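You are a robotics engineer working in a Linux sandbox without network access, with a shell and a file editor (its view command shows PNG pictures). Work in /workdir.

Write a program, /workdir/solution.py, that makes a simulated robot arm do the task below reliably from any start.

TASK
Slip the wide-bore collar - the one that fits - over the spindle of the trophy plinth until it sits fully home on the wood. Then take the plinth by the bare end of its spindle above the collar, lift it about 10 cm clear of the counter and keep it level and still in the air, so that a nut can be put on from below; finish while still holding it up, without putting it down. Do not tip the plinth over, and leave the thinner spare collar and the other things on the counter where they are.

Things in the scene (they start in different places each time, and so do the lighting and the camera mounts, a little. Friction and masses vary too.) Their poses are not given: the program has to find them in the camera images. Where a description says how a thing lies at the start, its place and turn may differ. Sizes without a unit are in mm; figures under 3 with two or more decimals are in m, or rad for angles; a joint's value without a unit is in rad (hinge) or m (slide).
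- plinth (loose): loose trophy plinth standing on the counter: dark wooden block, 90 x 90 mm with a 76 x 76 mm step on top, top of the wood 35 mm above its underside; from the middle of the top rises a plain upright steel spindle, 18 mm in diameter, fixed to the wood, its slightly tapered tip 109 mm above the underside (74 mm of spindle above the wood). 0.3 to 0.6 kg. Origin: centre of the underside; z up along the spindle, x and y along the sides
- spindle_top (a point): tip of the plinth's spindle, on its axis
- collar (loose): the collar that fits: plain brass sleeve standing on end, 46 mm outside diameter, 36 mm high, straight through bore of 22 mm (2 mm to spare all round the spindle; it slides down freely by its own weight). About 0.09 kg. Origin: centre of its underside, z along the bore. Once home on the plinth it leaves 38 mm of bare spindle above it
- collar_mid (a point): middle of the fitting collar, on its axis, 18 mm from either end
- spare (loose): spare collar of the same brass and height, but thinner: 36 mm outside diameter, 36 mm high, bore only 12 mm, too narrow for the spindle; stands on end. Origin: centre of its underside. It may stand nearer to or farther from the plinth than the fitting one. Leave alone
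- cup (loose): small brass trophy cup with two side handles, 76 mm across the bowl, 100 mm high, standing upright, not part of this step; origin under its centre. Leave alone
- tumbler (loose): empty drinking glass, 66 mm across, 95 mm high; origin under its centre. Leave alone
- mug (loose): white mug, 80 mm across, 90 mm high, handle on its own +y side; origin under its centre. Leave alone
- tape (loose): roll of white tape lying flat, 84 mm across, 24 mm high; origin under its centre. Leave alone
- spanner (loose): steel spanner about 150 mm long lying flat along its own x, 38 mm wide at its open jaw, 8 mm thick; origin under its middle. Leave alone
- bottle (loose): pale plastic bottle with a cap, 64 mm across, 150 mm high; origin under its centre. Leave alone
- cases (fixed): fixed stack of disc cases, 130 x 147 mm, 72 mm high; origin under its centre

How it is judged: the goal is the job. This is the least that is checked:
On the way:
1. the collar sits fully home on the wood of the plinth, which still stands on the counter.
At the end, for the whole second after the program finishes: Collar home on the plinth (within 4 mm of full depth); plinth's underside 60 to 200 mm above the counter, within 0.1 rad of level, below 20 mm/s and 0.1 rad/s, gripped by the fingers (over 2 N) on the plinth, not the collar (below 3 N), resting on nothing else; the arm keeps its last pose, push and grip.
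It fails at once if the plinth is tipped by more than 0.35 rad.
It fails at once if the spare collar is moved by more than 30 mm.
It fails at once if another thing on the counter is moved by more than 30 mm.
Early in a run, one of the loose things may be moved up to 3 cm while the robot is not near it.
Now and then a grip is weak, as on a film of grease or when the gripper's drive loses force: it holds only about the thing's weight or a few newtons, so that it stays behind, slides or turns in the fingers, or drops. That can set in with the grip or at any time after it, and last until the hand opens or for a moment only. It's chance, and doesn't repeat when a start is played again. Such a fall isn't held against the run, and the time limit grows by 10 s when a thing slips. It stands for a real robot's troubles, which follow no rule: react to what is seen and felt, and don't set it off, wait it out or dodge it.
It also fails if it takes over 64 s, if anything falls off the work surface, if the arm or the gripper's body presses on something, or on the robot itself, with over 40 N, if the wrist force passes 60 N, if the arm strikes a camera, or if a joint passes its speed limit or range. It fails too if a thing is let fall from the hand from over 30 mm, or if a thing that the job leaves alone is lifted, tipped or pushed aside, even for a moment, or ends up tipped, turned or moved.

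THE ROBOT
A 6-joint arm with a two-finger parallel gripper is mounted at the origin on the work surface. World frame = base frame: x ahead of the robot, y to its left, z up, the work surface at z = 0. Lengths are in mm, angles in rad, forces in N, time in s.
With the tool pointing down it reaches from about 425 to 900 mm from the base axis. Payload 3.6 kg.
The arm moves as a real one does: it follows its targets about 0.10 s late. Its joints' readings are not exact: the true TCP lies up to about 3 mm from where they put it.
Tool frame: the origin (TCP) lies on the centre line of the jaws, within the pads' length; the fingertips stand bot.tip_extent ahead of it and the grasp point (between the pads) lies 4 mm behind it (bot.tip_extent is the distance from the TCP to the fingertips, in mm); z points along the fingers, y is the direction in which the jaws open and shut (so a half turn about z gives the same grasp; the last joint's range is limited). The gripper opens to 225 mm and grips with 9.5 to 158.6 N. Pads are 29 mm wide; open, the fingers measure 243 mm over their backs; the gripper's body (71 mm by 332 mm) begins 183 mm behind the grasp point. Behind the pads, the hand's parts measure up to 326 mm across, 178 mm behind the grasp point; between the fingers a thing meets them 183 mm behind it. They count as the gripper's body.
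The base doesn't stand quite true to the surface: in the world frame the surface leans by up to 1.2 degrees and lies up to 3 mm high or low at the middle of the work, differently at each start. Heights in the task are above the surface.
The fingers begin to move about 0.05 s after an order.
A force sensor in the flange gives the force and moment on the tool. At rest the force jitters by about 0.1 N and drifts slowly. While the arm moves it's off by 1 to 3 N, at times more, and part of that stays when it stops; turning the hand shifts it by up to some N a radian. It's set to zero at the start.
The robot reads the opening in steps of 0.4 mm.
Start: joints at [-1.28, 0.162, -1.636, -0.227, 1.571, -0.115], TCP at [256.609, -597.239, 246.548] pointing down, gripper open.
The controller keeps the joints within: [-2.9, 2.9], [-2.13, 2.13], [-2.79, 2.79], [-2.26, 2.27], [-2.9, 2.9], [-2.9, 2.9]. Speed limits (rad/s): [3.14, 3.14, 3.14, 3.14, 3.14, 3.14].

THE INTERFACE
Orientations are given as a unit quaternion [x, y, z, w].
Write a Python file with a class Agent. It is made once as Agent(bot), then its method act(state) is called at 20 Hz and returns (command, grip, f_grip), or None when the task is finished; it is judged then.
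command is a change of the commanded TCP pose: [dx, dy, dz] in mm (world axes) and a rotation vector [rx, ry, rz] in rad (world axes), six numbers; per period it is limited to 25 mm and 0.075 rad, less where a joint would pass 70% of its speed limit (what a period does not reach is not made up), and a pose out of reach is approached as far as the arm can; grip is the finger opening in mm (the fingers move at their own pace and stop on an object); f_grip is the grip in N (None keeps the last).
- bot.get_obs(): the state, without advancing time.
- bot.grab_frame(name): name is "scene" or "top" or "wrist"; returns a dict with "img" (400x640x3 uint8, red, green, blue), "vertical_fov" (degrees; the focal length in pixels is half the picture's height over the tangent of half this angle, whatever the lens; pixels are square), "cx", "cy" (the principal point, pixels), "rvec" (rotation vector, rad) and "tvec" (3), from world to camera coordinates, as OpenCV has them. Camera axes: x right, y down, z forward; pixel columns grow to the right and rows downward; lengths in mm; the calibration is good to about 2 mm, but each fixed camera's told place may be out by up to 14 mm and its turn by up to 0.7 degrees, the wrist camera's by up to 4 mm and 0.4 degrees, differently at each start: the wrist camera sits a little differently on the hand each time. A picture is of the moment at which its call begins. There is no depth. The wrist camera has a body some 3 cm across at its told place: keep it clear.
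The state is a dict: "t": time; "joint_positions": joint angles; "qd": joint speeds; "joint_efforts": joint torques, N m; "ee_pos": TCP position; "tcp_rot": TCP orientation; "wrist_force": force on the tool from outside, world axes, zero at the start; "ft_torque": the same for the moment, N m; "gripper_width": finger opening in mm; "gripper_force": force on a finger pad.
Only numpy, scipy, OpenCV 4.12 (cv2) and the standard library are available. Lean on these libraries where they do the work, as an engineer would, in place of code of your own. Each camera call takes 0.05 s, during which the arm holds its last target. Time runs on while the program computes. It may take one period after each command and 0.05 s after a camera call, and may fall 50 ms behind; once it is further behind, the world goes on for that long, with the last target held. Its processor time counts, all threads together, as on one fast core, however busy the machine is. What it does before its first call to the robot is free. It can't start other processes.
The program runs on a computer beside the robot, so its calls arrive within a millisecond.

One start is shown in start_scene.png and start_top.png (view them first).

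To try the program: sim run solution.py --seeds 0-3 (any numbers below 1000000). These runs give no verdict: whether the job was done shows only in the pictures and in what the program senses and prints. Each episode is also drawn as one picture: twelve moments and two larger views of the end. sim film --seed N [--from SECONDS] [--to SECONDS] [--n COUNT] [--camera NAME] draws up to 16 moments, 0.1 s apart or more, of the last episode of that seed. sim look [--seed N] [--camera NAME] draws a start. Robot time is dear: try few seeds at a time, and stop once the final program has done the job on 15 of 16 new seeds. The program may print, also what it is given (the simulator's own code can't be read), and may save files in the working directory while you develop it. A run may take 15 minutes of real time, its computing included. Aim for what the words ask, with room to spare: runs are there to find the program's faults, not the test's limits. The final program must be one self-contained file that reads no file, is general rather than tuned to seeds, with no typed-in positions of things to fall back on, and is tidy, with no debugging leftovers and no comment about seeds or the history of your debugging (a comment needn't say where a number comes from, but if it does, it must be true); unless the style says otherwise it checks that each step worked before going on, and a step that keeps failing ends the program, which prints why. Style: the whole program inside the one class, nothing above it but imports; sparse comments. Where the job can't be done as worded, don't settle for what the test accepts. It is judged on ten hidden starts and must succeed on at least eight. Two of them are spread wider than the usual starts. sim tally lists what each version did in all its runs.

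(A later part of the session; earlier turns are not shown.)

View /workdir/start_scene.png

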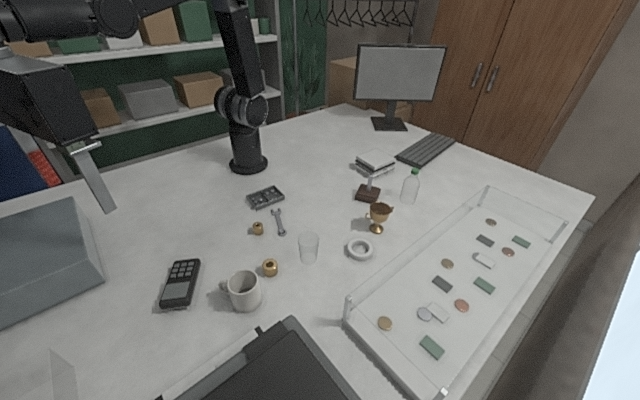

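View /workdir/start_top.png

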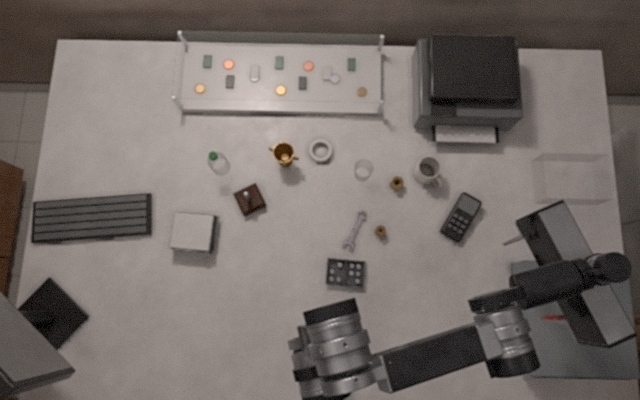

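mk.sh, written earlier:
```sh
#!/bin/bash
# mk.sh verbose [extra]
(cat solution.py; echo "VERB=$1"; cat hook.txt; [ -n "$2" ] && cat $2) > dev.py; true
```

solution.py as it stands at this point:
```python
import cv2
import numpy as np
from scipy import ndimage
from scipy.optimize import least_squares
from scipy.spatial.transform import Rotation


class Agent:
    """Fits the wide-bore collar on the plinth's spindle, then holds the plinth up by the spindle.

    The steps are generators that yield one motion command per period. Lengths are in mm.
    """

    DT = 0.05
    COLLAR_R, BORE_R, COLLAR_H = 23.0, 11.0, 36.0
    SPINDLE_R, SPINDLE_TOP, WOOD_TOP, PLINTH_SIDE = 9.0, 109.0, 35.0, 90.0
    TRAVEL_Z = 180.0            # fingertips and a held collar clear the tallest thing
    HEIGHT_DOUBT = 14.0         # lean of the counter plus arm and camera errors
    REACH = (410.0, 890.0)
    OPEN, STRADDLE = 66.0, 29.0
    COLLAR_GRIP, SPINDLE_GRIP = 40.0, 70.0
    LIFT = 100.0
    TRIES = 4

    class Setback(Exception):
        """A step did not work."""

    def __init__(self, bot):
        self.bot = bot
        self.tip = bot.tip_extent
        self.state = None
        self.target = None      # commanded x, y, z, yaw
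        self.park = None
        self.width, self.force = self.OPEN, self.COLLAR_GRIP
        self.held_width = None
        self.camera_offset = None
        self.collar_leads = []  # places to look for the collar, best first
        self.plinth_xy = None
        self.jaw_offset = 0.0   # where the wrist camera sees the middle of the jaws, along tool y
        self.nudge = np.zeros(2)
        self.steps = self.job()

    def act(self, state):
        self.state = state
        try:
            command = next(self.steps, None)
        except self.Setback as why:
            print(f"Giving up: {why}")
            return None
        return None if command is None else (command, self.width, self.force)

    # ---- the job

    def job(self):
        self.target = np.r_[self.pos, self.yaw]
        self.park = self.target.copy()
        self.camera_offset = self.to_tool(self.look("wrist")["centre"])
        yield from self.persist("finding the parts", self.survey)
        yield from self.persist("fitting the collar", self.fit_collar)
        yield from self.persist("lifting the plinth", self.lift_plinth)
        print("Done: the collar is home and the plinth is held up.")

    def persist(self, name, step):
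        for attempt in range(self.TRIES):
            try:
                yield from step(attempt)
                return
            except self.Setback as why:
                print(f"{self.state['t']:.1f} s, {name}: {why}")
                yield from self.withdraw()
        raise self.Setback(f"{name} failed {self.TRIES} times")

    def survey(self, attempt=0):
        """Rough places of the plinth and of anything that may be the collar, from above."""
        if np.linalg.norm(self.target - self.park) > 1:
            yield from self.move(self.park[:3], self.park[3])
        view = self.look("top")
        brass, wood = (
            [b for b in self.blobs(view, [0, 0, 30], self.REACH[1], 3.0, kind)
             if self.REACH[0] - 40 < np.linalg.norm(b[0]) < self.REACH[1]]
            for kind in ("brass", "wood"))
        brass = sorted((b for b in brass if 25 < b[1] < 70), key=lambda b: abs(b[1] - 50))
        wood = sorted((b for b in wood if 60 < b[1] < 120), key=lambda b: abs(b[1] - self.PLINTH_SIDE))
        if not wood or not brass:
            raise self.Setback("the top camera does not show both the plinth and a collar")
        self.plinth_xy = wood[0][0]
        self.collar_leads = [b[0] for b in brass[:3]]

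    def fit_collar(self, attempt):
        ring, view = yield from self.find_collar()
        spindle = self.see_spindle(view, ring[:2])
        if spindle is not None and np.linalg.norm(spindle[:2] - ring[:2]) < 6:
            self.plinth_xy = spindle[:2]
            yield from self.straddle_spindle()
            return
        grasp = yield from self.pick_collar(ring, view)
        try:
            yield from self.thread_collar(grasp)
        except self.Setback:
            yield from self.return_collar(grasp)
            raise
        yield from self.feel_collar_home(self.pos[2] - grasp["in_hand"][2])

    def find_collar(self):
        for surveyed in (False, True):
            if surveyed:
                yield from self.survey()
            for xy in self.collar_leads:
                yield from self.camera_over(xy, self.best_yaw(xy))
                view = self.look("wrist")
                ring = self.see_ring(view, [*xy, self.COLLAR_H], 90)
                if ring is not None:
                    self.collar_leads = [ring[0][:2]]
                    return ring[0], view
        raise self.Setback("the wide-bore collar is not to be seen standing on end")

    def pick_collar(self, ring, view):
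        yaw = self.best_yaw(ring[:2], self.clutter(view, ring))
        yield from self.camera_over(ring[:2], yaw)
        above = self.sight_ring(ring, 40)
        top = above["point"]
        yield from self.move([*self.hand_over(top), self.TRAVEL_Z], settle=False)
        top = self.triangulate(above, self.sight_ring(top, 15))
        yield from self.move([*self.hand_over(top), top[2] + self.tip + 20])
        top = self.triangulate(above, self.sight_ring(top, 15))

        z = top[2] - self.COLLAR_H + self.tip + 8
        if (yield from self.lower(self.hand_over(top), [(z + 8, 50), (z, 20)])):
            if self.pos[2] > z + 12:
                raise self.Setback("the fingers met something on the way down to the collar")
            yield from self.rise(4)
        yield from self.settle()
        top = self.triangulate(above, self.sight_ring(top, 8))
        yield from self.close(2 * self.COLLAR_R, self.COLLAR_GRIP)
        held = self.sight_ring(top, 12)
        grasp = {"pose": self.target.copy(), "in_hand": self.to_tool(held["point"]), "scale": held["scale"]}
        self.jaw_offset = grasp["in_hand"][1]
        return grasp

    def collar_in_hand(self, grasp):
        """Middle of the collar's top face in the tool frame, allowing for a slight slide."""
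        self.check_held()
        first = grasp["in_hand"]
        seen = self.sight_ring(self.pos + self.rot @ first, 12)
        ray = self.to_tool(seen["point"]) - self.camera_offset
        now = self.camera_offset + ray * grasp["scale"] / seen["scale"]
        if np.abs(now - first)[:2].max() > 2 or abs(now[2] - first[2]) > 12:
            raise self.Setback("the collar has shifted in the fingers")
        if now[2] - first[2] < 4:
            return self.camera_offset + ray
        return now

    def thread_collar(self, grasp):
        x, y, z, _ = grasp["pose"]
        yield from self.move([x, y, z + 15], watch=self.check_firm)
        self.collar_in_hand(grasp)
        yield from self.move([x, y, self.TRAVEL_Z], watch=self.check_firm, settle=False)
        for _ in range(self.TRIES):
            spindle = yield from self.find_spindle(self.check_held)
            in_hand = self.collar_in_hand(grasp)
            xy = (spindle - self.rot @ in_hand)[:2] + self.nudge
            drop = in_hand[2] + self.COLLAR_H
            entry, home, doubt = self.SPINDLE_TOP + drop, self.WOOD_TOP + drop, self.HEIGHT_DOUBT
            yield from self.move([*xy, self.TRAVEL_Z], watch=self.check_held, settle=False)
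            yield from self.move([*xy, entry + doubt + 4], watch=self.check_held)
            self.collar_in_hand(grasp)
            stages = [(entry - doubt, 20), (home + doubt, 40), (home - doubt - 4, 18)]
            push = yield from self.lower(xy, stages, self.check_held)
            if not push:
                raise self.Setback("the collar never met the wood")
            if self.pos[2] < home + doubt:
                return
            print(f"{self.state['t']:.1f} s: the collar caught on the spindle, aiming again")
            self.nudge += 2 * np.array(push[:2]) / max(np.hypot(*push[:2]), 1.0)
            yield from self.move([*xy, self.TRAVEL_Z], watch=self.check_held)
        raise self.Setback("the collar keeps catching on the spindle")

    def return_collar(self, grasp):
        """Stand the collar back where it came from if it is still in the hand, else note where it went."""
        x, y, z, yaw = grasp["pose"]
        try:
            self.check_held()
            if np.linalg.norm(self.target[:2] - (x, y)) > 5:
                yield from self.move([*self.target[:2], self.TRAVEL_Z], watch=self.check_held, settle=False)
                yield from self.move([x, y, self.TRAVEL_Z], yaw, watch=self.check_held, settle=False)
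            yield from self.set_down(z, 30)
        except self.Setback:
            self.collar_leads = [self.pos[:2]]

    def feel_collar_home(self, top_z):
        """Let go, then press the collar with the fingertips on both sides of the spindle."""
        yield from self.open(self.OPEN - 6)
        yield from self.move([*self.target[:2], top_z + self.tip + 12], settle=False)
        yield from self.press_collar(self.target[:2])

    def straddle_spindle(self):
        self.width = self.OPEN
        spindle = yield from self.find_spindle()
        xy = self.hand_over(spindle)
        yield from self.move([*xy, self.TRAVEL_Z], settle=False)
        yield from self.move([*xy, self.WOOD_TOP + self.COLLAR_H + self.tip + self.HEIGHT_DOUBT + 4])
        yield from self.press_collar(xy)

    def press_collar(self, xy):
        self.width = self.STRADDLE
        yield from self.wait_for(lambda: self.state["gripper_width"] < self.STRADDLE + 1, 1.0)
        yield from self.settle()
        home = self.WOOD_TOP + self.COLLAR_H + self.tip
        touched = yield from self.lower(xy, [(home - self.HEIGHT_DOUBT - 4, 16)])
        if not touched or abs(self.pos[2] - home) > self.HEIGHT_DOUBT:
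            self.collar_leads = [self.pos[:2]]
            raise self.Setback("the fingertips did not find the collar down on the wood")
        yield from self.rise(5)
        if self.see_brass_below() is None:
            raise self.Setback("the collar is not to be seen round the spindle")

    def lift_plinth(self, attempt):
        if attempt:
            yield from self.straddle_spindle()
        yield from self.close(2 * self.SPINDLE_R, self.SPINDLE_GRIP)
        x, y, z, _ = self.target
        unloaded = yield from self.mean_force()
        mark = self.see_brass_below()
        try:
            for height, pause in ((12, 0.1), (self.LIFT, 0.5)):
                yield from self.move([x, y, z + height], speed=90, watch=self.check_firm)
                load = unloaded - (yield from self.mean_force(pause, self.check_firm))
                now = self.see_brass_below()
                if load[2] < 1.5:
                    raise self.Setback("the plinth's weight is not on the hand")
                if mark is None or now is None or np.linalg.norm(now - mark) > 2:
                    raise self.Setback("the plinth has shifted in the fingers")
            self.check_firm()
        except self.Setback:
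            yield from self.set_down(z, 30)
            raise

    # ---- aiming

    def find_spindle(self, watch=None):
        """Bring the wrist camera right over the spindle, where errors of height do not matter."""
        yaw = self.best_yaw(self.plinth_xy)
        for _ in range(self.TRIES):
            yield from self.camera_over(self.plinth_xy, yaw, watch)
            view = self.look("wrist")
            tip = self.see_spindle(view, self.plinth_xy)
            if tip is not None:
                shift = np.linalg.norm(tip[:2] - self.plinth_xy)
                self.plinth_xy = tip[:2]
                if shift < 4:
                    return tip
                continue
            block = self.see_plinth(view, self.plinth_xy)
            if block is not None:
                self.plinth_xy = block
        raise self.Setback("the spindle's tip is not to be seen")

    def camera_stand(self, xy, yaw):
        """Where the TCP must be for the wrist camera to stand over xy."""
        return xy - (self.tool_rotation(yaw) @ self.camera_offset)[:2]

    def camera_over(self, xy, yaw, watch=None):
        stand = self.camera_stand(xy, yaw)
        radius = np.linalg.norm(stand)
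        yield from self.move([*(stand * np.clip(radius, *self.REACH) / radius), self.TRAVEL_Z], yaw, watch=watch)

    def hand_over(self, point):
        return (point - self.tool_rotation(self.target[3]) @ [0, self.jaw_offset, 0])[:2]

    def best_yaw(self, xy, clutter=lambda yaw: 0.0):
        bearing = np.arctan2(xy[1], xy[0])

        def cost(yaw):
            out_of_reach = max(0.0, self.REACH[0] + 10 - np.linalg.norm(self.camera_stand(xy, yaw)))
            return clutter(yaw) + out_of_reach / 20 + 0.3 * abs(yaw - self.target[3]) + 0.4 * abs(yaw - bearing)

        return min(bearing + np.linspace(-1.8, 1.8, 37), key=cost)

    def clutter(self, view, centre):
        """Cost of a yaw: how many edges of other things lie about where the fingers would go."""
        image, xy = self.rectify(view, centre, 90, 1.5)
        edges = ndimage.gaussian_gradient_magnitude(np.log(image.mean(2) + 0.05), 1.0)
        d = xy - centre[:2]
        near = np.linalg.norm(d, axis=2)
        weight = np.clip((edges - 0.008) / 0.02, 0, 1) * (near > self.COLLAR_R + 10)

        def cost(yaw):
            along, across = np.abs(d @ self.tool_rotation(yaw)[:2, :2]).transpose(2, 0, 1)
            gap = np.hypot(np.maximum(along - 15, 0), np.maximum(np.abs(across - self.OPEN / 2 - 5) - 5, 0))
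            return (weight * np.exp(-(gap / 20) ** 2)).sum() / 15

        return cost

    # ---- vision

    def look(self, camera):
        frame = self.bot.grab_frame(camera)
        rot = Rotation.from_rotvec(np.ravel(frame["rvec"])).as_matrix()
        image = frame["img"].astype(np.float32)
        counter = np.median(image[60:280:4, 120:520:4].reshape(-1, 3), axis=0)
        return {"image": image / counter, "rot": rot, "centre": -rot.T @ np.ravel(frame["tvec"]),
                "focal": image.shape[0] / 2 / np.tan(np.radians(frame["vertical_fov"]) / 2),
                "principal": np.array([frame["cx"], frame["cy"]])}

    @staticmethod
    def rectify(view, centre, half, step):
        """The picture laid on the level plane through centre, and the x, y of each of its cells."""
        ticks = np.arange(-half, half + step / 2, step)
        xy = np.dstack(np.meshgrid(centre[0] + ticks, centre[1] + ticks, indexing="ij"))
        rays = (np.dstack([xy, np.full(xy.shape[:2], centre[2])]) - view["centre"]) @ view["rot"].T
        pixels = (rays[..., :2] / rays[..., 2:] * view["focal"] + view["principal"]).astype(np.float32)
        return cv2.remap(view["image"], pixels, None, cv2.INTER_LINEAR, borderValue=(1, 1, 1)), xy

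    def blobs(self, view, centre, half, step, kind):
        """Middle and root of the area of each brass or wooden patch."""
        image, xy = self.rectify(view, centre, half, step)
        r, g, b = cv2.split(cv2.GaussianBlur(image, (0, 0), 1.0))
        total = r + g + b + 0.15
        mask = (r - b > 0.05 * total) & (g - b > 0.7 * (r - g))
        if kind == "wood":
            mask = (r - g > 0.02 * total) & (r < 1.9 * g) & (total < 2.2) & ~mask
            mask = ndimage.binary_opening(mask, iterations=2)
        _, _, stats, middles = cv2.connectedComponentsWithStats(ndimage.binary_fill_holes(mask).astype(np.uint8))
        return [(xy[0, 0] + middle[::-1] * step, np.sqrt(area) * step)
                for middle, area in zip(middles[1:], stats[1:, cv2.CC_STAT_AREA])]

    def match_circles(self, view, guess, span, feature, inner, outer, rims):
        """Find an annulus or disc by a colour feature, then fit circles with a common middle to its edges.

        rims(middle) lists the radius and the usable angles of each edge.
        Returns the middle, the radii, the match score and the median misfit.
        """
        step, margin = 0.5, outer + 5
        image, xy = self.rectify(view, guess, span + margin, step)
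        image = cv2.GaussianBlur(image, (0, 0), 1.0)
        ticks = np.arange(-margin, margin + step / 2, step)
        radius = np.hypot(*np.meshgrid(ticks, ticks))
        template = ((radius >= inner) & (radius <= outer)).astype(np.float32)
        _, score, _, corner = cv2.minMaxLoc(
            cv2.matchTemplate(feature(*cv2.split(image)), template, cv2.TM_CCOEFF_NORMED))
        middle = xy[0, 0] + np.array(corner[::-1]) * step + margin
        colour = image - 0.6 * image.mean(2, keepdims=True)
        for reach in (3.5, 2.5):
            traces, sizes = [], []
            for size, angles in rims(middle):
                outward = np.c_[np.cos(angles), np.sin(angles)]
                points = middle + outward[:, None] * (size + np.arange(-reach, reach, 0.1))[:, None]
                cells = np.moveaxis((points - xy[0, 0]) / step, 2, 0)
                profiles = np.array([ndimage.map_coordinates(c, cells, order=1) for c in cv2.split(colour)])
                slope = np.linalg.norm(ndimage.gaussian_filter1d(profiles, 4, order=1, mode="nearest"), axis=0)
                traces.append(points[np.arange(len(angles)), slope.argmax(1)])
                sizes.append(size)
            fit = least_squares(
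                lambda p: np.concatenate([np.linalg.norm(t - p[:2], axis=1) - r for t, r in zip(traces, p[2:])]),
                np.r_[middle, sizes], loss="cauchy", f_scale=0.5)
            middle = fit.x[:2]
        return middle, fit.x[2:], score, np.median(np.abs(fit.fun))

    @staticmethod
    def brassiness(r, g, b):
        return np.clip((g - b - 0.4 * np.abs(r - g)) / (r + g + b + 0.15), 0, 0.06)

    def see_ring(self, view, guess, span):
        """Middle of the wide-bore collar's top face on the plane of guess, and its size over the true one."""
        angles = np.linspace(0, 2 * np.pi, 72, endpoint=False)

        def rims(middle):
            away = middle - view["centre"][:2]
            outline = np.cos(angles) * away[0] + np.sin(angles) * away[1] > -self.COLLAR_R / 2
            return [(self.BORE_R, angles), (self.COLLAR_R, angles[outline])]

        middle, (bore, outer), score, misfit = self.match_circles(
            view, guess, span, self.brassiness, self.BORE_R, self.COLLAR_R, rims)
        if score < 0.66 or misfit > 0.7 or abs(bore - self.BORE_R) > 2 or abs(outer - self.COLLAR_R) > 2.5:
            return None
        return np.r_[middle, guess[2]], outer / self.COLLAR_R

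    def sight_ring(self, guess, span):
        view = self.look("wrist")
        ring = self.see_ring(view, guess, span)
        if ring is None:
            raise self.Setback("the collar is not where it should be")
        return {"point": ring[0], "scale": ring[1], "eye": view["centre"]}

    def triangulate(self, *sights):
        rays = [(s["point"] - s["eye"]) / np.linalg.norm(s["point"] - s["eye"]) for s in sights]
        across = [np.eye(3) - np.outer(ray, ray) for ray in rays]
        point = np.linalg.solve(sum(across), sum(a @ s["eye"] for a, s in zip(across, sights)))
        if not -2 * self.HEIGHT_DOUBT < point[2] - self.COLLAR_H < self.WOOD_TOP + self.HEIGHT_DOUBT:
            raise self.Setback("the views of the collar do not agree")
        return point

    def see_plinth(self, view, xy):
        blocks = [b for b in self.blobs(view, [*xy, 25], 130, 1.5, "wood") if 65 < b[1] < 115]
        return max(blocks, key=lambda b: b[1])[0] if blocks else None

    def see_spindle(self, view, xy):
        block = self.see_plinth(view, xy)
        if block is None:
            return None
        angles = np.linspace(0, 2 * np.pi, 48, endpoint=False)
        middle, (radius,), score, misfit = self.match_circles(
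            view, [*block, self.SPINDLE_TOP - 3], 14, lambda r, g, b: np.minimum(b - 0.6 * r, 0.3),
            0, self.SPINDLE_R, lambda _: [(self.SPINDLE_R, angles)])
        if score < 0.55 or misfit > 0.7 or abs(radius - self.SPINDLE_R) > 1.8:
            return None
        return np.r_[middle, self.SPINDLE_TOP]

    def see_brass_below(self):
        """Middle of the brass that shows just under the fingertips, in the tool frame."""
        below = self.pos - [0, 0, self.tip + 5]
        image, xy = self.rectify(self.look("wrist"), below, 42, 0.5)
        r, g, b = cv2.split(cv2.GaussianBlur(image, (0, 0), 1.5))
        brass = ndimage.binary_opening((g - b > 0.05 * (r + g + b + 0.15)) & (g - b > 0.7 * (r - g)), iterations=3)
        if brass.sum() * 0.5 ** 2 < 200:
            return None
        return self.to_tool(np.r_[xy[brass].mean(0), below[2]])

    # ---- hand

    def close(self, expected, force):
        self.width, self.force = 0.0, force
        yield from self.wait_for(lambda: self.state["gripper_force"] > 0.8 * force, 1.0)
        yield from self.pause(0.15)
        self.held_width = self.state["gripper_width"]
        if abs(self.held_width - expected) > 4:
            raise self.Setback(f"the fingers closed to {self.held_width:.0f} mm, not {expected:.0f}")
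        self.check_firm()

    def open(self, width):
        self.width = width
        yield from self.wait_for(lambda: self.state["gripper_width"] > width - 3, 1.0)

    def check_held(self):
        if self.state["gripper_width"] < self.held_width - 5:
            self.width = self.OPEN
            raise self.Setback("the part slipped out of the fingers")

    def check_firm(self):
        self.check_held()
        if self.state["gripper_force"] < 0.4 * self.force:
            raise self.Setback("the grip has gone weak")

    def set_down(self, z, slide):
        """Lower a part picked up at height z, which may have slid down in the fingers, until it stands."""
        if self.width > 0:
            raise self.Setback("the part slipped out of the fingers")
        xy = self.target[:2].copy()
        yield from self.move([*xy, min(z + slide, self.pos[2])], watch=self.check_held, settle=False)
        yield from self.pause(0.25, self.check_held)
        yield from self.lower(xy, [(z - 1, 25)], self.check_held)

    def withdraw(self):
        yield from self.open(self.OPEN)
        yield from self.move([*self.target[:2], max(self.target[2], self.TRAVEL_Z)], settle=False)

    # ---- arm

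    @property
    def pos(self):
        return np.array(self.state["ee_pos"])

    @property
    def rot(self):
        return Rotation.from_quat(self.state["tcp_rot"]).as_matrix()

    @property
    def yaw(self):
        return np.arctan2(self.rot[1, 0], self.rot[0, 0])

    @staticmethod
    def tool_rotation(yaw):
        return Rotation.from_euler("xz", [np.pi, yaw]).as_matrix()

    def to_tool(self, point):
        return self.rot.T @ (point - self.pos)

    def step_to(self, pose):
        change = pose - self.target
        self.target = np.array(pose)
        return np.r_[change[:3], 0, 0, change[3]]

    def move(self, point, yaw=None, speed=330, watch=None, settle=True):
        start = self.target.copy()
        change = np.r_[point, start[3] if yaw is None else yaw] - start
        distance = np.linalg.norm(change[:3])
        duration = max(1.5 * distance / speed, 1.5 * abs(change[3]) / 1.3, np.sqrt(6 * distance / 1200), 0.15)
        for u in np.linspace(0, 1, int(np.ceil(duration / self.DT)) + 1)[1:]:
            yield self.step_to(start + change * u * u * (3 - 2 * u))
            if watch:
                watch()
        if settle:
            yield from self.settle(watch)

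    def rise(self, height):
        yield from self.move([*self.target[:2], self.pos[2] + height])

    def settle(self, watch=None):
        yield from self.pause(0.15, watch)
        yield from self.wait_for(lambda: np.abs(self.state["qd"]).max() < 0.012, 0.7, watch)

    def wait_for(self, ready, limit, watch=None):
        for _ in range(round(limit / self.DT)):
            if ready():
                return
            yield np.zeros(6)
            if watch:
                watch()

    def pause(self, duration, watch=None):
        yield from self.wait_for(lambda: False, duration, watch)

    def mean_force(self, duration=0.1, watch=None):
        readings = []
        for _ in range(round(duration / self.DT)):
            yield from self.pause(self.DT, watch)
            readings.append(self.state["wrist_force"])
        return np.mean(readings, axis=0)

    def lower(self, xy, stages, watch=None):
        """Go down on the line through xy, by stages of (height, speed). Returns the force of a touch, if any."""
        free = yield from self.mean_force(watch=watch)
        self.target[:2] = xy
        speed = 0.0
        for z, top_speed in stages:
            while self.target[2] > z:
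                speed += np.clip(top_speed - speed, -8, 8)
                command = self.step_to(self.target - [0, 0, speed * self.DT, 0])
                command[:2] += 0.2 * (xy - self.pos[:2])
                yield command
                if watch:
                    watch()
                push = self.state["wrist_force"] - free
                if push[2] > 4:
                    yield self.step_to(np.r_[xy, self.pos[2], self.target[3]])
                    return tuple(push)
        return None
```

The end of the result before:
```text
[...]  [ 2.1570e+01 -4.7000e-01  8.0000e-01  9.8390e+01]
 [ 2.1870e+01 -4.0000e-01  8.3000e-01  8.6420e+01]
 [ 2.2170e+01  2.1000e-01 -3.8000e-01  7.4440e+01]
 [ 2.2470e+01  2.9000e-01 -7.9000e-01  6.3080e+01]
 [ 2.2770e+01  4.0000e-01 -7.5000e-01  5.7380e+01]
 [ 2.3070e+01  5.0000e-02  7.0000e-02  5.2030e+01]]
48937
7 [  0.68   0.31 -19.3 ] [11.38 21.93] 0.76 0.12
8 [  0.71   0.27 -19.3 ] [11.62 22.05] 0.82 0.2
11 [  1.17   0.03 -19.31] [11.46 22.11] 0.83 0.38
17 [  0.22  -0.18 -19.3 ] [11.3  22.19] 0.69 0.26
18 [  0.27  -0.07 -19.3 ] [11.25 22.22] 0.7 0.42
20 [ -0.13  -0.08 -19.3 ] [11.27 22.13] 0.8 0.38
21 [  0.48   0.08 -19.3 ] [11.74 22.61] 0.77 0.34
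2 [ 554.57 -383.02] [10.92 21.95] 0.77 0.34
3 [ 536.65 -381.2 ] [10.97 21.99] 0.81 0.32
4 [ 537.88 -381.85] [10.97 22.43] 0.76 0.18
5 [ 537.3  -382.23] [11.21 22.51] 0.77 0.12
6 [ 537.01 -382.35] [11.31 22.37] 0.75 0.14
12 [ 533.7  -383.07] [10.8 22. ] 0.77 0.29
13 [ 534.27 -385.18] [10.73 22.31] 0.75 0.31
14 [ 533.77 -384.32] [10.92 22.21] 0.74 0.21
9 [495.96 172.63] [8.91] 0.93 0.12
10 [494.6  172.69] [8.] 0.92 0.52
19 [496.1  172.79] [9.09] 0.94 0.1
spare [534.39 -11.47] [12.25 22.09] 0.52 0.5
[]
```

```bash
cd /workdir; python3 - <<'E'
s=open('solution.py').read()
def sub(a,b,new):
    global s
    i=s.index(a); j=s.index(b,i); s=s[:i]+new+s[j:]
def rep(a,b):
    global s
    assert s.count(a)==1,a; s=s.replace(a,b)
sub("    def blobs","    # ---- hand",'''    @staticmethod
    def material(image, kind):
        r, g, b = cv2.split(cv2.GaussianBlur(image, (0, 0), 1.0))
        total = r + g + b + 0.15
        brass = (r - b > 0.05 * total) & (g - b > 0.7 * (r - g))
        if kind == "brass":
            return brass
        wood = (r - g > 0.02 * total) & (r < 1.9 * g) & (total < 2.2) & ~brass
        return ndimage.binary_opening(wood, iterations=2)

    def blobs(self, view, centre, half, step, kind):
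        """Middle and root of the area of each brass or wooden patch."""
        image, xy = self.rectify(view, centre, half, step)
        mask = ndimage.binary_fill_holes(self.material(image, kind))
        _, _, stats, middles = cv2.connectedComponentsWithStats(mask.astype(np.uint8))
        return [(xy[0, 0] + middle[::-1] * step, np.sqrt(area) * step)
                for middle, area in zip(middles[1:], stats[1:, cv2.CC_STAT_AREA])]

    def match_circles(self, view, guess, span, feature, inner, outer, rims):
        """Find an annulus or disc where the feature is high, then fit circles with a common middle to its rims.

        rims(middle) lists (radius, angles, +1 or -1 as the feature rises or falls outwards).
        Returns the middle, the radii, the match score and the median misfit.
        """
        step, margin = 0.5, outer + 5
        image, xy = self.rectify(view, guess, span + margin, step)
        level = cv2.GaussianBlur(feature(*cv2.split(image)), (0, 0), 1.2)
        ticks = np.arange(-margin, margin + step / 2, step)
        radius = np.hypot(*np.meshgrid(ticks, ticks))
        template = ((radius >= inner) & (radius <= outer)).astype(np.float32)
        _, score, _, corner = cv2.minMaxLoc(cv2.matchTemplate(level, template, cv2.TM_CCOEFF_NORMED))
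        middle = xy[0, 0] + np.array(corner[::-1]) * step + margin
        for reach in (3.0, 2.0):
            traces, sizes = [], []
            for size, angles, sign in rims(middle):
                outward = np.c_[np.cos(angles), np.sin(angles)]
                points = middle + outward[:, None] * (size + np.arange(-reach, reach, 0.1))[:, None]
                profile = ndimage.map_coordinates(level, np.moveaxis((points - xy[0, 0]) / step, 2, 0), order=1)
                slope = ndimage.gaussian_filter1d(sign * profile, 4, order=1, mode="nearest")
                traces.append(points[np.arange(len(angles)), slope.argmax(1)])
                sizes.append(size)
            fit = least_squares(
                lambda p: np.concatenate([np.linalg.norm(t - p[:2], axis=1) - r for t, r in zip(traces, p[2:])]),
                np.r_[middle, sizes], loss="cauchy", f_scale=0.5)
            middle = fit.x[:2]
        return middle, fit.x[2:], score, np.median(np.abs(fit.fun))

    def see_ring(self, view, guess, span, least_score):
        """Middle of the wide-bore collar's top face, on the level plane through guess."""
        angles = np.linspace(0, 2 * np.pi, 72, endpoint=False)

        def rims(middle):
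            away = middle - view["centre"][:2]
            outline = np.cos(angles) * away[0] + np.sin(angles) * away[1] > -self.COLLAR_R / 2
            return [(self.BORE_R, angles, 1), (self.COLLAR_R, angles[outline], -1)]

        middle, (bore, outer), score, misfit = self.match_circles(
            view, guess, span, lambda r, g, b: (g - b) / np.sqrt(r + g + b + 0.15), self.BORE_R, self.COLLAR_R, rims)
        if score < least_score or misfit > 0.8 or abs(bore - self.BORE_R) > 2 or abs(outer - self.COLLAR_R) > 2.5:
            return None
        return np.r_[middle, guess[2]]

    def sight_ring(self, guess, span):
        """Camera's place and a point on its line of sight to the collar, once that is identified."""
        view = self.look("wrist")
        ring = self.see_ring(view, guess, span, 0.55)
        if ring is None:
            raise self.Setback("the collar is not where it should be")
        return view["centre"], ring

    def triangulate(self, *sights):
        rays = [(point - eye) / np.linalg.norm(point - eye) for eye, point in sights]
        across = np.array([np.eye(3) - np.outer(ray, ray) for ray in rays])
        eyes = np.concatenate([a @ eye for a, (eye, _) in zip(across, sights)])
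        point, miss = np.linalg.lstsq(across.reshape(-1, 3), eyes, rcond=None)[:2]
        if np.sqrt(miss.sum()) > 2 or not -self.HEIGHT_DOUBT < point[2] - self.COLLAR_H < 2 * self.WOOD_TOP:
            raise self.Setback("the collar has moved between two looks")
        return point

    def see_plinth(self, view, xy):
        blocks = [b for b in self.blobs(view, [*xy, 25], 130, 1.5, "wood") if 65 < b[1] < 115]
        return max(blocks, key=lambda b: b[1])[0] if blocks else None

    def see_spindle(self, view, xy):
        block = self.see_plinth(view, xy)
        if block is None:
            return None
        angles = np.linspace(0, 2 * np.pi, 48, endpoint=False)
        middle, (radius,), score, misfit = self.match_circles(
            view, [*block, self.SPINDLE_TOP - 3], 14, lambda r, g, b: np.minimum(b - 0.6 * r, 0.3),
            0, self.SPINDLE_R, lambda _: [(self.SPINDLE_R, angles, -1)])
        if score < 0.55 or misfit > 0.7 or abs(radius - self.SPINDLE_R) > 1.8:
            return None
        return np.r_[middle, self.SPINDLE_TOP]

    def see_load(self):
        """How far the collar and the wood stick out ahead of the fingers; a slide or a tilt changes it."""
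        view = self.look("wrist")
        fronts = []
        for kind, depth, half in (("brass", 20, 40), ("wood", 55, 85)):
            image, xy = self.rectify(view, self.pos - [0, 0, self.tip + depth], half, 0.5)
            labels, count = ndimage.label(self.material(image, kind))
            areas = np.bincount(labels.ravel())[1:] * 0.5 ** 2
            if count == 0 or areas.max() < 150:
                raise self.Setback(f"no {kind} is to be seen under the fingers")
            fronts.append(np.percentile((xy[labels == areas.argmax() + 1] - self.pos[:2]) @ self.rot[:2, 0], 99))
        return np.array(fronts)

''')
sub("    def job","    def survey",'''    def job(self):
        self.target = np.r_[self.pos, self.yaw]
        self.park = self.target.copy()
        self.camera_offset = self.to_tool(self.look("wrist")["centre"])
        for _ in range(self.TRIES):
            try:
                if self.threaded:
                    yield from self.straddle_spindle()
                else:
                    yield from self.fit_collar()
                yield from self.lift_plinth()
                print("Done: the collar is home and the plinth is held up.")
                return
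            except self.Setback as why:
                print(f"{self.state['t']:.1f} s: {why}")
                yield from self.withdraw()
        print(f"Giving up after {self.TRIES} setbacks.")

''')
sub("        try:\n            command = next","        return None if","        command = next(self.steps, None)\n")
rep("def survey(self, attempt=0)","def survey(self)")
rep("    TRIES = 4","    TRIES = 6")
rep("66.0, 29.0","66.0, 33.0")
rep("        self.plinth_xy = None\n","        self.plinth_xy = None\n        self.threaded = False\n")
sub("    def fit_collar","    # ---- aiming",'''    def fit_collar(self):
        ring, view = yield from self.find_collar()
        spindle = self.see_spindle(view, ring[:2])
        if spindle is not None and np.linalg.norm(spindle[:2] - ring[:2]) < 6:
            self.plinth_xy, self.threaded = spindle[:2], True
            yield from self.straddle_spindle()
            return
        in_hand = yield from self.pick_collar(ring, view)
        origin = np.r_[self.target[:2], self.pos[2], self.target[3]]
        try:
            yield from self.thread_collar(in_hand)
        except self.Setback:
            yield from self.return_collar(origin)
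            raise
        self.threaded = True
        top_z = self.pos[2] - in_hand[2]
        yield from self.open()
        yield from self.move([*self.target[:2], top_z + self.tip + 12])
        yield from self.press_collar_home()

    def find_collar(self):
        for fresh in (False, True):
            if fresh:
                yield from self.survey()
            for xy in self.collar_leads:
                yield from self.camera_over(xy, self.best_yaw(xy))
                view = self.look("wrist")
                ring = self.see_ring(view, [*xy, self.COLLAR_H], 90, 0.66)
                if ring is not None:
                    self.collar_leads = [ring[:2]]
                    return ring, view
        self.collar_leads = []
        raise self.Setback("the wide-bore collar is not to be seen standing on end")

    def pick_collar(self, ring, view):
        """Grip the collar low down. Returns the middle of its top face in the tool frame."""
        yield from self.camera_over(ring[:2], self.best_yaw(ring[:2], self.clutter(view, ring)))
        above = self.sight_ring(ring, 40)
        yield from self.move([*self.hand_over(above[1]), self.TRAVEL_Z])
        rough = self.triangulate(above, self.sight_ring(above[1], 40))
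        yield from self.move([*self.hand_over(rough), max(rough[2], self.COLLAR_H) + self.tip + 20])
        top = self.triangulate(above, self.sight_ring(rough, 40))
        if abs(top[2] - rough[2]) > 8:
            raise self.Setback("the collar has moved between two looks")

        z = top[2] - self.COLLAR_H + self.tip + 8
        if (yield from self.lower(self.hand_over(top), [(z + 8, 45), (z, 20)])):
            if self.pos[2] > z + 12:
                raise self.Setback("the fingers met something on the way down to the collar")
            yield from self.back_off(4)
        yield from self.settle()
        top = self.triangulate(above, self.sight_ring(top, 8))
        yield from self.close(2 * self.COLLAR_R, self.COLLAR_GRIP)
        in_hand = self.to_tool(self.sight_ring(top, 12)[1])
        self.jaw_offset = in_hand[1]
        return in_hand

    def check_collar(self, in_hand):
        seen = self.to_tool(self.sight_ring(self.pos + self.rot @ in_hand, 12)[1])
        if np.linalg.norm(seen - in_hand) > 2.2:
            raise self.Setback("the collar has shifted in the fingers")

    def thread_collar(self, in_hand):
        x, y, z, _ = self.target
        yield from self.move([x, y, z + 18], watch=self.check_firm)
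        self.check_collar(in_hand)
        yield from self.move([x, y, self.TRAVEL_Z], watch=self.check_firm, settle=False)
        hang, doubt = in_hand[2] + self.COLLAR_H, self.HEIGHT_DOUBT
        entry, home = self.SPINDLE_TOP + hang, self.WOOD_TOP + hang
        nudge = np.zeros(2)
        for _ in range(3):
            spindle = yield from self.find_spindle(self.check_held)
            xy = (spindle - self.rot @ in_hand)[:2] + nudge
            yield from self.move([*xy, self.TRAVEL_Z], watch=self.check_held, settle=False)
            yield from self.move([*xy, entry + doubt + 6], watch=self.check_held)
            self.check_collar(in_hand)
            stages = [(entry - doubt, 18), (home + doubt, 35), (home - doubt, 14)]
            push = yield from self.lower(xy, stages, self.check_held)
            if not push:
                raise self.Setback("the collar never met the wood")
            if self.pos[2] < home + doubt:
                return
            print(f"{self.state['t']:.1f} s: the collar caught on the spindle, aiming again")
            nudge += 2 * np.array(push[:2]) / max(np.hypot(*push[:2]), 1.0)
            yield from self.move([*xy, self.TRAVEL_Z], watch=self.check_held)
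        raise self.Setback("the collar keeps catching on the spindle")

    def return_collar(self, origin):
        """Stand the collar back where it came from if it is still in the hand, else note where it went."""
        x, y, z, yaw = origin
        try:
            self.check_held()
            if np.linalg.norm(self.target[:2] - (x, y)) > 5:
                yield from self.move([*self.target[:2], self.TRAVEL_Z], watch=self.check_held, settle=False)
                yield from self.move([x, y, self.TRAVEL_Z], yaw, watch=self.check_held, settle=False)
            yield from self.set_down(z)
        except self.Setback:
            self.collar_leads = [self.pos[:2]]

    def straddle_spindle(self):
        spindle = yield from self.find_spindle()
        xy = self.hand_over(spindle)
        yield from self.move([*xy, self.TRAVEL_Z], settle=False)
        yield from self.move([*xy, self.WOOD_TOP + self.COLLAR_H + self.tip + self.HEIGHT_DOUBT + 4])
        yield from self.press_collar_home()

    def press_collar_home(self):
        """Feel the collar's top with the fingertips astride the spindle, and stop just clear of it."""
        self.width = self.STRADDLE
        yield from self.wait_for(lambda: self.state["gripper_width"] < self.STRADDLE + 1, 1.0)
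        home = self.WOOD_TOP + self.COLLAR_H + self.tip
        touched = yield from self.lower(self.target[:2].copy(), [(home - self.HEIGHT_DOUBT, 14)])
        if not touched or self.pos[2] > home + self.HEIGHT_DOUBT:
            self.collar_leads, self.threaded = [self.pos[:2]], False
            raise self.Setback("the fingertips did not find the collar down on the wood")
        yield from self.back_off(5)

    def lift_plinth(self):
        yield from self.close(2 * self.SPINDLE_R, self.SPINDLE_GRIP)
        x, y, z = *self.target[:2], self.pos[2]
        start = self.see_load()
        try:
            for height in (15, self.LIFT):
                yield from self.move([x, y, z + height], speed=100, watch=self.check_firm)
                raised = self.see_load()
                if np.abs(raised - start).max() > 3.5:
                    raise self.Setback("the plinth has shifted in the fingers")
            yield from self.pause(0.4, self.check_firm)
            if np.abs(self.see_load() - raised).max() > 1.5:
                raise self.Setback("the plinth is creeping in the fingers")
            yield from self.pause(self.DT, self.check_firm)
        except self.Setback:
            if self.held_width:
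                yield from self.set_down(z)
            raise

''')
sub("    def open","    # ---- arm",'''    def open(self):
        self.width, self.held_width = self.OPEN, None
        yield from self.wait_for(lambda: self.state["gripper_width"] > self.OPEN - 3, 1.0)

    def check_held(self):
        if self.held_width is None or self.state["gripper_width"] < self.held_width - 5:
            self.width, self.held_width = self.OPEN, None
            raise self.Setback("the part slipped out of the fingers")

    def check_firm(self):
        self.check_held()
        if self.state["gripper_force"] < 0.4 * self.force:
            raise self.Setback("the grip has gone weak")

    def set_down(self, z):
        """Lower a part picked up at height z, which may have slid down in the fingers, until it stands."""
        xy = self.target[:2].copy()
        yield from self.move([*xy, min(z + 32, self.pos[2])], watch=self.check_held)
        yield from self.lower(xy, [(z - 2, 20)], self.check_held)

    def withdraw(self):
        yield from self.open()
        yield from self.move([*self.target[:2], max(self.target[2], self.TRAVEL_Z)], settle=False)

''')
sub("    def rise","    def settle",'''    def back_off(self, height):
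        """Rise from a touch. The joints stick when they reverse, so wait until the arm has really risen."""
        z = self.pos[2] + height
        yield from self.move([*self.target[:2], z + 4], settle=False)
        yield from self.wait_for(lambda: self.pos[2] > z - 3, 1.5)
        yield from self.move([*self.target[:2], z + 1])
        if self.pos[2] < z - 3:
            raise self.Setback("the arm did not rise from the touch")

''')
s=s[:s.index("    def mean_force")]+'''    def lower(self, xy, stages, watch=None):
        """Go down on the line through xy, by stages of (height, speed). Returns the force of a touch, if any."""
        yield self.step_to(np.r_[xy, self.target[2:]])
        yield from self.pause(self.DT, watch)
        free = np.array(self.state["wrist_force"])
        speed = 0.0
        for z, top_speed in stages:
            while self.pos[2] - speed * self.LAG > z and self.target[2] > z - 8:
                speed += np.clip(top_speed - speed, -8, 8)
                command = self.step_to(self.target - [0, 0, speed * self.DT, 0])
                astray = xy - self.pos[:2]
                command[:2] += 0.1 * (astray - np.clip(astray, -0.8, 0.8))
                yield command
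                if watch:
                    watch()
                push = self.state["wrist_force"] - free
                if push[2] > 4:
                    yield self.step_to(np.r_[xy, self.pos[2], self.target[3]])
                    return tuple(push)
        return None
'''
rep("    DT = 0.05\n","    DT, LAG = 0.05, 0.12\n")
rep("        self.nudge = np.zeros(2)\n","")
open('solution.py','w').write(s)
h=open('hook.txt').read()
i=h.index("    def collar_in_hand");j=h.index("    def lower")
h=h[:i]+'''    def sight_ring(s,*a):
        r=super().sight_ring(*a)
        if s.held_width: s.P('inhand',s.to_tool(r[1]))
        return r
    def see_load(s):
        r=super().see_load(); s.P('load',r,'z',s.pos[2],'F',s.state['wrist_force'],s.state['gripper_width']); return r
'''+h[j:]
open('hook.txt','w').write(h)
E
cat > t5.py <<'E'
import pickle,numpy as np,time,solution,glob,cv2
from scipy import ndimage
class B: tip_extent=8
class A(solution.Agent):
    def match_circles(s,*a):
        r=super().match_circles(*a); s.r=r; return r
    def look(s,c): return s.v
a=A(B());I=[]
for f,inh,tab,ld in(('48923',[7,8,11,17,18,20,21],[2,3,12],[23,24,28,29,32,33]),('48928',[11,12,15,16],[2,6,7],[18,19,20]),('48937',[7,8,11,17,18,20,21],[2,3,12],[23,24,25])):
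  L,T=pickle.load(open('d/r_%s.pk'%f,'rb'));print(f)
  def V(k):
    v=dict(L[k][2]);v['image']=v['image'].astype('f4');a.state=L[k][1];a.v=v;return v
  pr=lambda k,p:print(k,p.round(2),a.r[1].round(2),round(a.r[2],2),round(a.r[3],2))
  for k in inh:
    v=V(k);g=a.pos+a.rot@[0,0,-19.3];a.see_ring(v,g,12,0);pr(k,a.to_tool(np.r_[a.r[0],g[2]]))
  for k in tab:
    v=V(k);c=a.see_ring(v,[*v['centre'][:2],36],90,0);pr(k,a.r[0])
    im,xy=a.rectify(v,c,90,1.5); g=np.log(im.mean(2)+.05)
    e=ndimage.gaussian_gradient_magnitude(g,1.0)
    h=np.abs(ndimage.gaussian_laplace(g,1.3))
    I.append(np.vstack([im.mean(2)*160,np.clip((e-.008)/.02,0,1)*255,np.clip((h-.006)/.012,0,1)*255]))
  for k in ld: V(k);t=time.time();print('load',k,a.see_load().round(1),round(time.time()-t,3))
cv2.imwrite('m.png',cv2.resize(np.hstack(I),None,fx=1.5,fy=1.5))
E
python3 t5.py
```

View /workdir/m.png

```text
48923
7 [  0.63   1.19 -19.3 ] [ 9.71 22.48] 0.85 0.13
8 [  0.54   1.18 -19.3 ] [ 9.96 22.28] 0.87 0.16
11 [  1.76   1.02 -19.3 ] [11.3  22.77] 0.85 0.26
17 [  0.38   1.33 -19.3 ] [ 9.67 22.66] 0.85 0.11
18 [  0.14   1.35 -19.3 ] [ 9.88 22.29] 0.87 0.11
20 [  1.38   1.19 -19.3 ] [11.12 22.92] 0.85 0.29
21 [  1.42   0.79 -19.3 ] [10.42 22.88] 0.82 0.41
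2 [ 587.17 -258.62] [12.03 22.06] 0.79 0.19
3 [ 589.53 -253.49] [12.09 22.06] 0.8 0.14
12 [ 585.59 -258.57] [ 9.66 22.03] 0.81 0.2
load 23 [24.7 55.5] 0.023
load 24 [24.5 55.3] 0.022
load 28 [22.4 53.2] 0.022
load 29 [23.3 53. ] 0.021
load 32 [21.3 54.7] 0.021
load 33 [21.5 54.4] 0.021
48928
11 [ -0.04  -2.53 -19.3 ] [10.03 22.24] 0.89 0.13
12 [  0.08  -2.44 -19.3 ] [10.33 22.26] 0.89 0.16
15 [  1.18  -2.77 -19.3 ] [11.3  22.72] 0.78 0.19
16 [  1.07  -3.13 -19.3 ] [10.75 22.72] 0.8 0.26
2 [ 593.18 -223.33] [ 9.98 22.14] 0.9 0.1
6 [ 584.2  -240.02] [10.01 22.21] 0.9 0.1
7 [ 585.42 -239.57] [ 9.96 22.18] 0.9 0.14
load 18 [23.5 55.8] 0.019
load 19 [23.1 55.9] 0.018
load 20 [23.9 56. ] 0.018
48937
7 [  1.35   0.27 -19.3 ] [ 9.68 22.59] 0.86 0.12
8 [  1.21   0.29 -19.3 ] [ 9.87 22.38] 0.88 0.19
11 [  2.59   0.45 -19.32] [10.57 22.73] 0.88 0.24
17 [  0.76   0.46 -19.3 ] [ 9.7  22.61] 0.81 0.3
18 [ -0.65   0.48 -19.3 ] [10.61 21.71] 0.82 0.37
20 [  1.12   0.24 -19.3 ] [10.52 22.63] 0.86 0.27
21 [  0.81   0.47 -19.3 ] [10.02 22.36] 0.85 0.2
2 [ 554.48 -385.56] [10.85 22.81] 0.83 0.44
3 [ 536.62 -382.34] [ 9.64 22.22] 0.86 0.17
12 [ 533.48 -384.42] [ 9.72 22.07] 0.83 0.23
load 23 [26.2 51.6] 0.018
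load 24 [26.7 51.6] 0.017
load 25 [26.3 51.6] 0.017
[ WARN:0@1.597] global loadsave.cpp:1063 imwrite_ Unsupported depth image for selected encoder is fallbacked to CV_8U.
```

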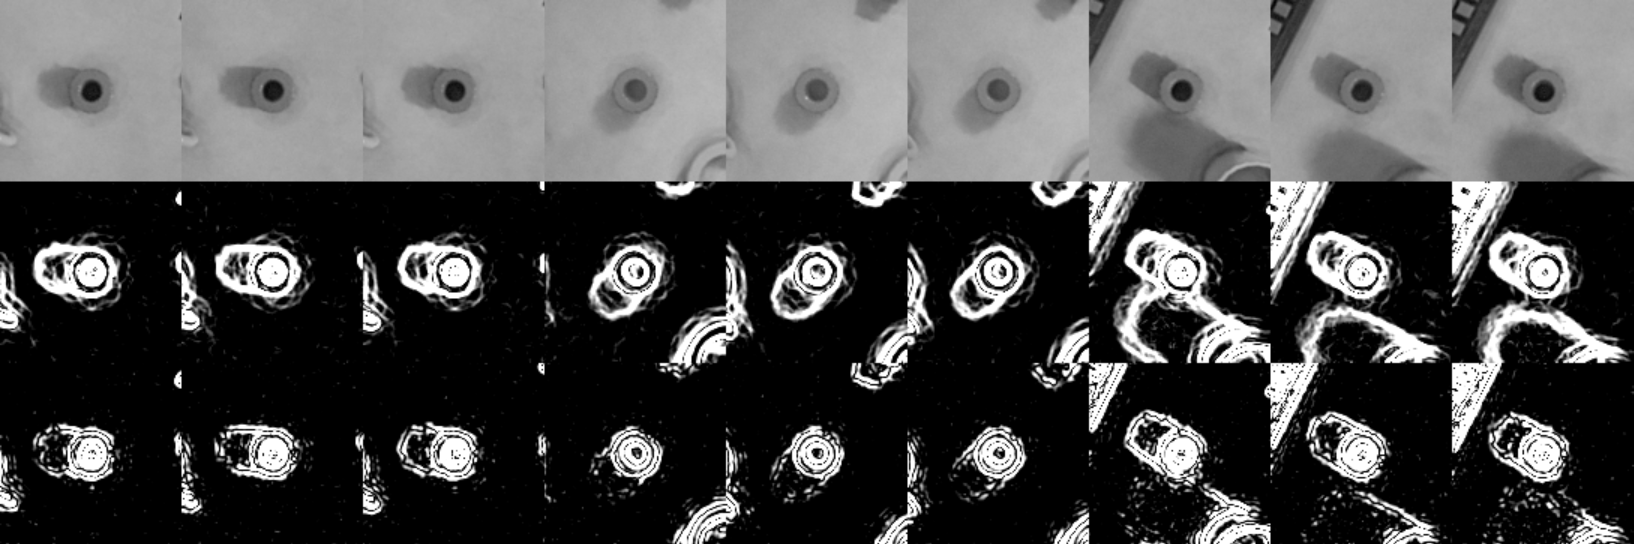

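```bash
cd /workdir; python3 - <<'E'
s=open('solution.py').read()
def rep(a,b):
    global s
    assert s.count(a)==1,a; s=s.replace(a,b)
rep("(g - b) / np.sqrt(r + g + b + 0.15)","g - b")
rep("90, 0.66)","90, 0.62)");rep("span, 0.55)","span, 0.5)")
rep("ndimage.gaussian_gradient_magnitude(np.log(image.mean(2) + 0.05), 1.0)","np.abs(ndimage.gaussian_laplace(np.log(image.mean(2) + 0.05), 1.3))")
rep("np.clip((edges - 0.008) / 0.02, 0, 1) * (near > self.COLLAR_R + 10)","np.clip((edges - 0.007) / 0.01, 0, 1) * (near > self.COLLAR_R + 17)")
open('solution.py','w').write(s)
E
cat > t6.py <<'E'
import pickle,numpy as np,solution,cv2
from scipy import ndimage
class B: tip_extent=8
a=solution.Agent(B());I=[]
for f,k,c in(('48928',2,(610,-90,36)),('48928',2,(600,-330,36)),('48937',2,(640,-260,36)),('48923',2,(690,-130,36))):
    L,T=pickle.load(open('d/r_%s.pk'%f,'rb'));v=dict(L[k][2]);v['image']=v['image'].astype('f4')
    im,xy=a.rectify(v,c,110,1.5); g=np.log(im.mean(2)+.05);h=np.abs(ndimage.gaussian_laplace(g,1.3))
    I.append(np.vstack([im.mean(2)*160,np.clip((h-.007)/.01,0,1)*255]))
cv2.imwrite('m.png',cv2.resize(np.hstack(I),None,fx=2,fy=2).astype('u1'))
E
python3 t6.py; rm d/r_*; ./mk.sh 0; sim run dev.py --seeds 1-4
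```

View /workdir/m.png

```text
seed 1: ran (30.02 s, 0.07 s of it while the program computed)
  peaks (forces smoothed over 0.04 s; joint_speed as a share of its limit): {'wrist_N': 14.07, 'joint_speed': 0.42}
  printed:
    id 48928
    4.5 s: the collar has moved between two looks
      10.57 lower [ 586.26 -240.95   14.99] yaw -0.79 to 13.12 push None maxF [0.62 0.5  1.04]
      11.22 inhand [ -0.68  -2.52 -19.69]
      11.82 inhand [ -0.54  -2.57 -19.69]
      17.62 mc 14 [474.83 238.76] [11.55 21.98] 0.75 0.14
      17.62 inhand [ -0.1   -3.1  -19.69]
      22.32 lower [476.59 236.32  49.74] yaw 0.51 to 37.31 push [-3.37 -1.4  14.26] maxF [0.81 0.93 2.85]
      24.87 lower [475.28 236.29  77.91] yaw 0.51 to 65.0 push [-2.91 -0.64 11.9 ] maxF [0.75 0.82 2.07]
      26.07 load [19.57 54.5 ] z 84.87 F [ 0.67  6.73 -0.75] 16.83
      26.67 load [19.47 54.48] z 99.93 F [ 0.71  6.66 -5.05] 16.83
      28.17 load [20.39 54.29] z 185.35 F [ 0.98  6.96 -5.26] 16.83
      28.62 load [19.18 54.19] z 185.31 F [ 1.11  6.91 -5.41] 16.83
    Done: the collar is home and the plinth is held up.
seed 2: ran (26.92 s, 0.07 s of it while the program computed)
  peaks (forces smoothed over 0.04 s; joint_speed as a share of its limit): {'wrist_N': 16.29, 'joint_speed': 0.44}
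  printed:
    id 48923
      8.17 lower [ 590.78 -252.6    11.47] yaw -1.61 to 9.65 push None maxF [1.07 0.99 1.23]
      8.77 inhand [ -0.07   1.22 -19.59]
      9.37 inhand [  0.12   1.26 -19.59]
      14.47 inhand [  1.24   1.11 -19.59]
      19.62 lower [468.55  80.14  43.56] yaw -0.69 to 37.41 push [-2.33 -0.77 13.75] maxF [0.85 1.6  3.54]
      21.87 lower [468.42  80.8   77.97] yaw -0.69 to 65.0 push [-2.52 -0.9  14.95] maxF [0.67 0.72 1.17]
      22.97 load [22.47 53.91] z 85.35 F [ 0.04 -0.07 -0.83] 16.83
      23.57 load [23.45 53.86] z 100.17 F [ 0.05  0.9  -5.93] 16.83
      25.07 load [22.45 53.99] z 185.83 F [-0.02  0.55 -5.42] 16.83
      25.52 load [22.99 53.84] z 185.79 F [ 0.28  0.32 -5.41] 16.83
    Done: the collar is home and the plinth is held up.
seed 3: ran (27.31 s, 0.11 s of it while the program computed)
  peaks (forces smoothed over 0.04 s; joint_speed as a share of its limit): {'wrist_N': 9.82, 'joint_speed': 0.45}
  printed:
    id 48937
      7.76 lower [ 537.12 -382.45   14.67] yaw -2.1 to 12.71 push None maxF [0.59 1.01 0.97]
      8.36 inhand [ -0.17   0.29 -18.93]
      8.96 inhand [  0.08   0.39 -18.93]
      14.86 inhand [  0.69   0.26 -18.93]
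      19.51 lower [496.89 172.97  50.73] yaw 0.31 to 38.07 push [-1.81 -0.08  7.63] maxF [1.04 1.13 0.92]
      22.21 lower [495.88 172.91  75.77] yaw 0.31 to 65.0 push [-3.51 -1.05  9.08] maxF [0.98 0.55 1.76]
      23.36 load [24.34 49.81] z 81.89 F [-1.17 -0.12 -6.49] 16.83
      23.96 load [24.68 49.63] z 97.54 F [-1.87 -0.03 -6.41] 16.83
      25.46 load [24.78 49.47] z 182.39 F [-1.81  0.03 -6.47] 16.83
      25.91 load [24.39 49.49] z 182.34 F [-1.49 -0.17 -6.55] 16.83
    Done: the collar is home and the plinth is held up.
seed 4: ran (41.09 s, 0.09 s of it while the program computed)
  peaks (forces smoothed over 0.04 s; joint_speed as a share of its limit): {'wrist_N': 13.79, 'joint_speed': 0.42}
  printed:
    id 48925
    4.5 s: the collar has moved between two looks
      10.64 lower [ 612.05 -324.48   17.65] yaw 0.11 to 15.36 push None maxF [1.42 1.01 0.93]
      11.29 inhand [ -0.03   0.28 -19.4 ]
      11.89 inhand [ 1.00e-02  2.10e-01 -1.94e+01]
      16.84 inhand [ -0.06   0.45 -19.4 ]
      21.59 lower [654.04  87.34  48.88] yaw 0.13 to 37.6 push [-5.44  0.51 12.03] maxF [0.78 0.9  0.8 ]
      23.94 lower [653.43  87.33  78.52] yaw 0.13 to 65.0 push [-4.28 -0.02 13.23] maxF [0.65 0.8  1.71]
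      25.04 load [21.67 51.99] z 84.69 F [ 3.69 -1.38 -5.18] 16.83
      25.64 load [20.78 52.  ] z 100.26 F [ 4.25 -0.96 -4.78] 16.83
      27.14 load [21.9  53.42] z 185.16 F [ 3.77 -0.65 -4.17] 16.83
      27.59 load [23.58 53.28] z 185.13 F [ 4.15 -1.08 -4.01] 16.83
      30.24 lower [653.74  87.34  89.35] yaw 0.13 to 82.69 push [-2.86 -0.02 12.63] maxF [0.5  0.67 0.62]
    30.2 s: the plinth is creeping in the fingers
      36.04 lower [655.4   86.88  78.57] yaw 0.13 to 65.0 push [-1.86 -0.03  9.05] maxF [0.51 0.52 0.76]
      37.14 load [19.92 51.25] z 84.53 F [ 3.82 -1.25 -4.87] 16.83
      37.74 load [20.6  51.12] z 100.18 F [ 4.13 -0.87 -4.58] 16.83
      39.24 load [19.84 50.76] z 185.0 F [ 4.07 -0.83 -4.75] 16.83
      39.69 load [19.91 50.69] z 184.96 F [ 4.02 -1.38 -4.53] 16.83
    Done: the collar is home and the plinth is held up.
seed 1 drawn, picture: /workdir/pics/film_10_1.png
seed 2 drawn, picture: /workdir/pics/film_10_2.png
seed 3 drawn, picture: /workdir/pics/film_10_3.png
seed 4 drawn, picture: /workdir/pics/film_10_4.png
4 run
```

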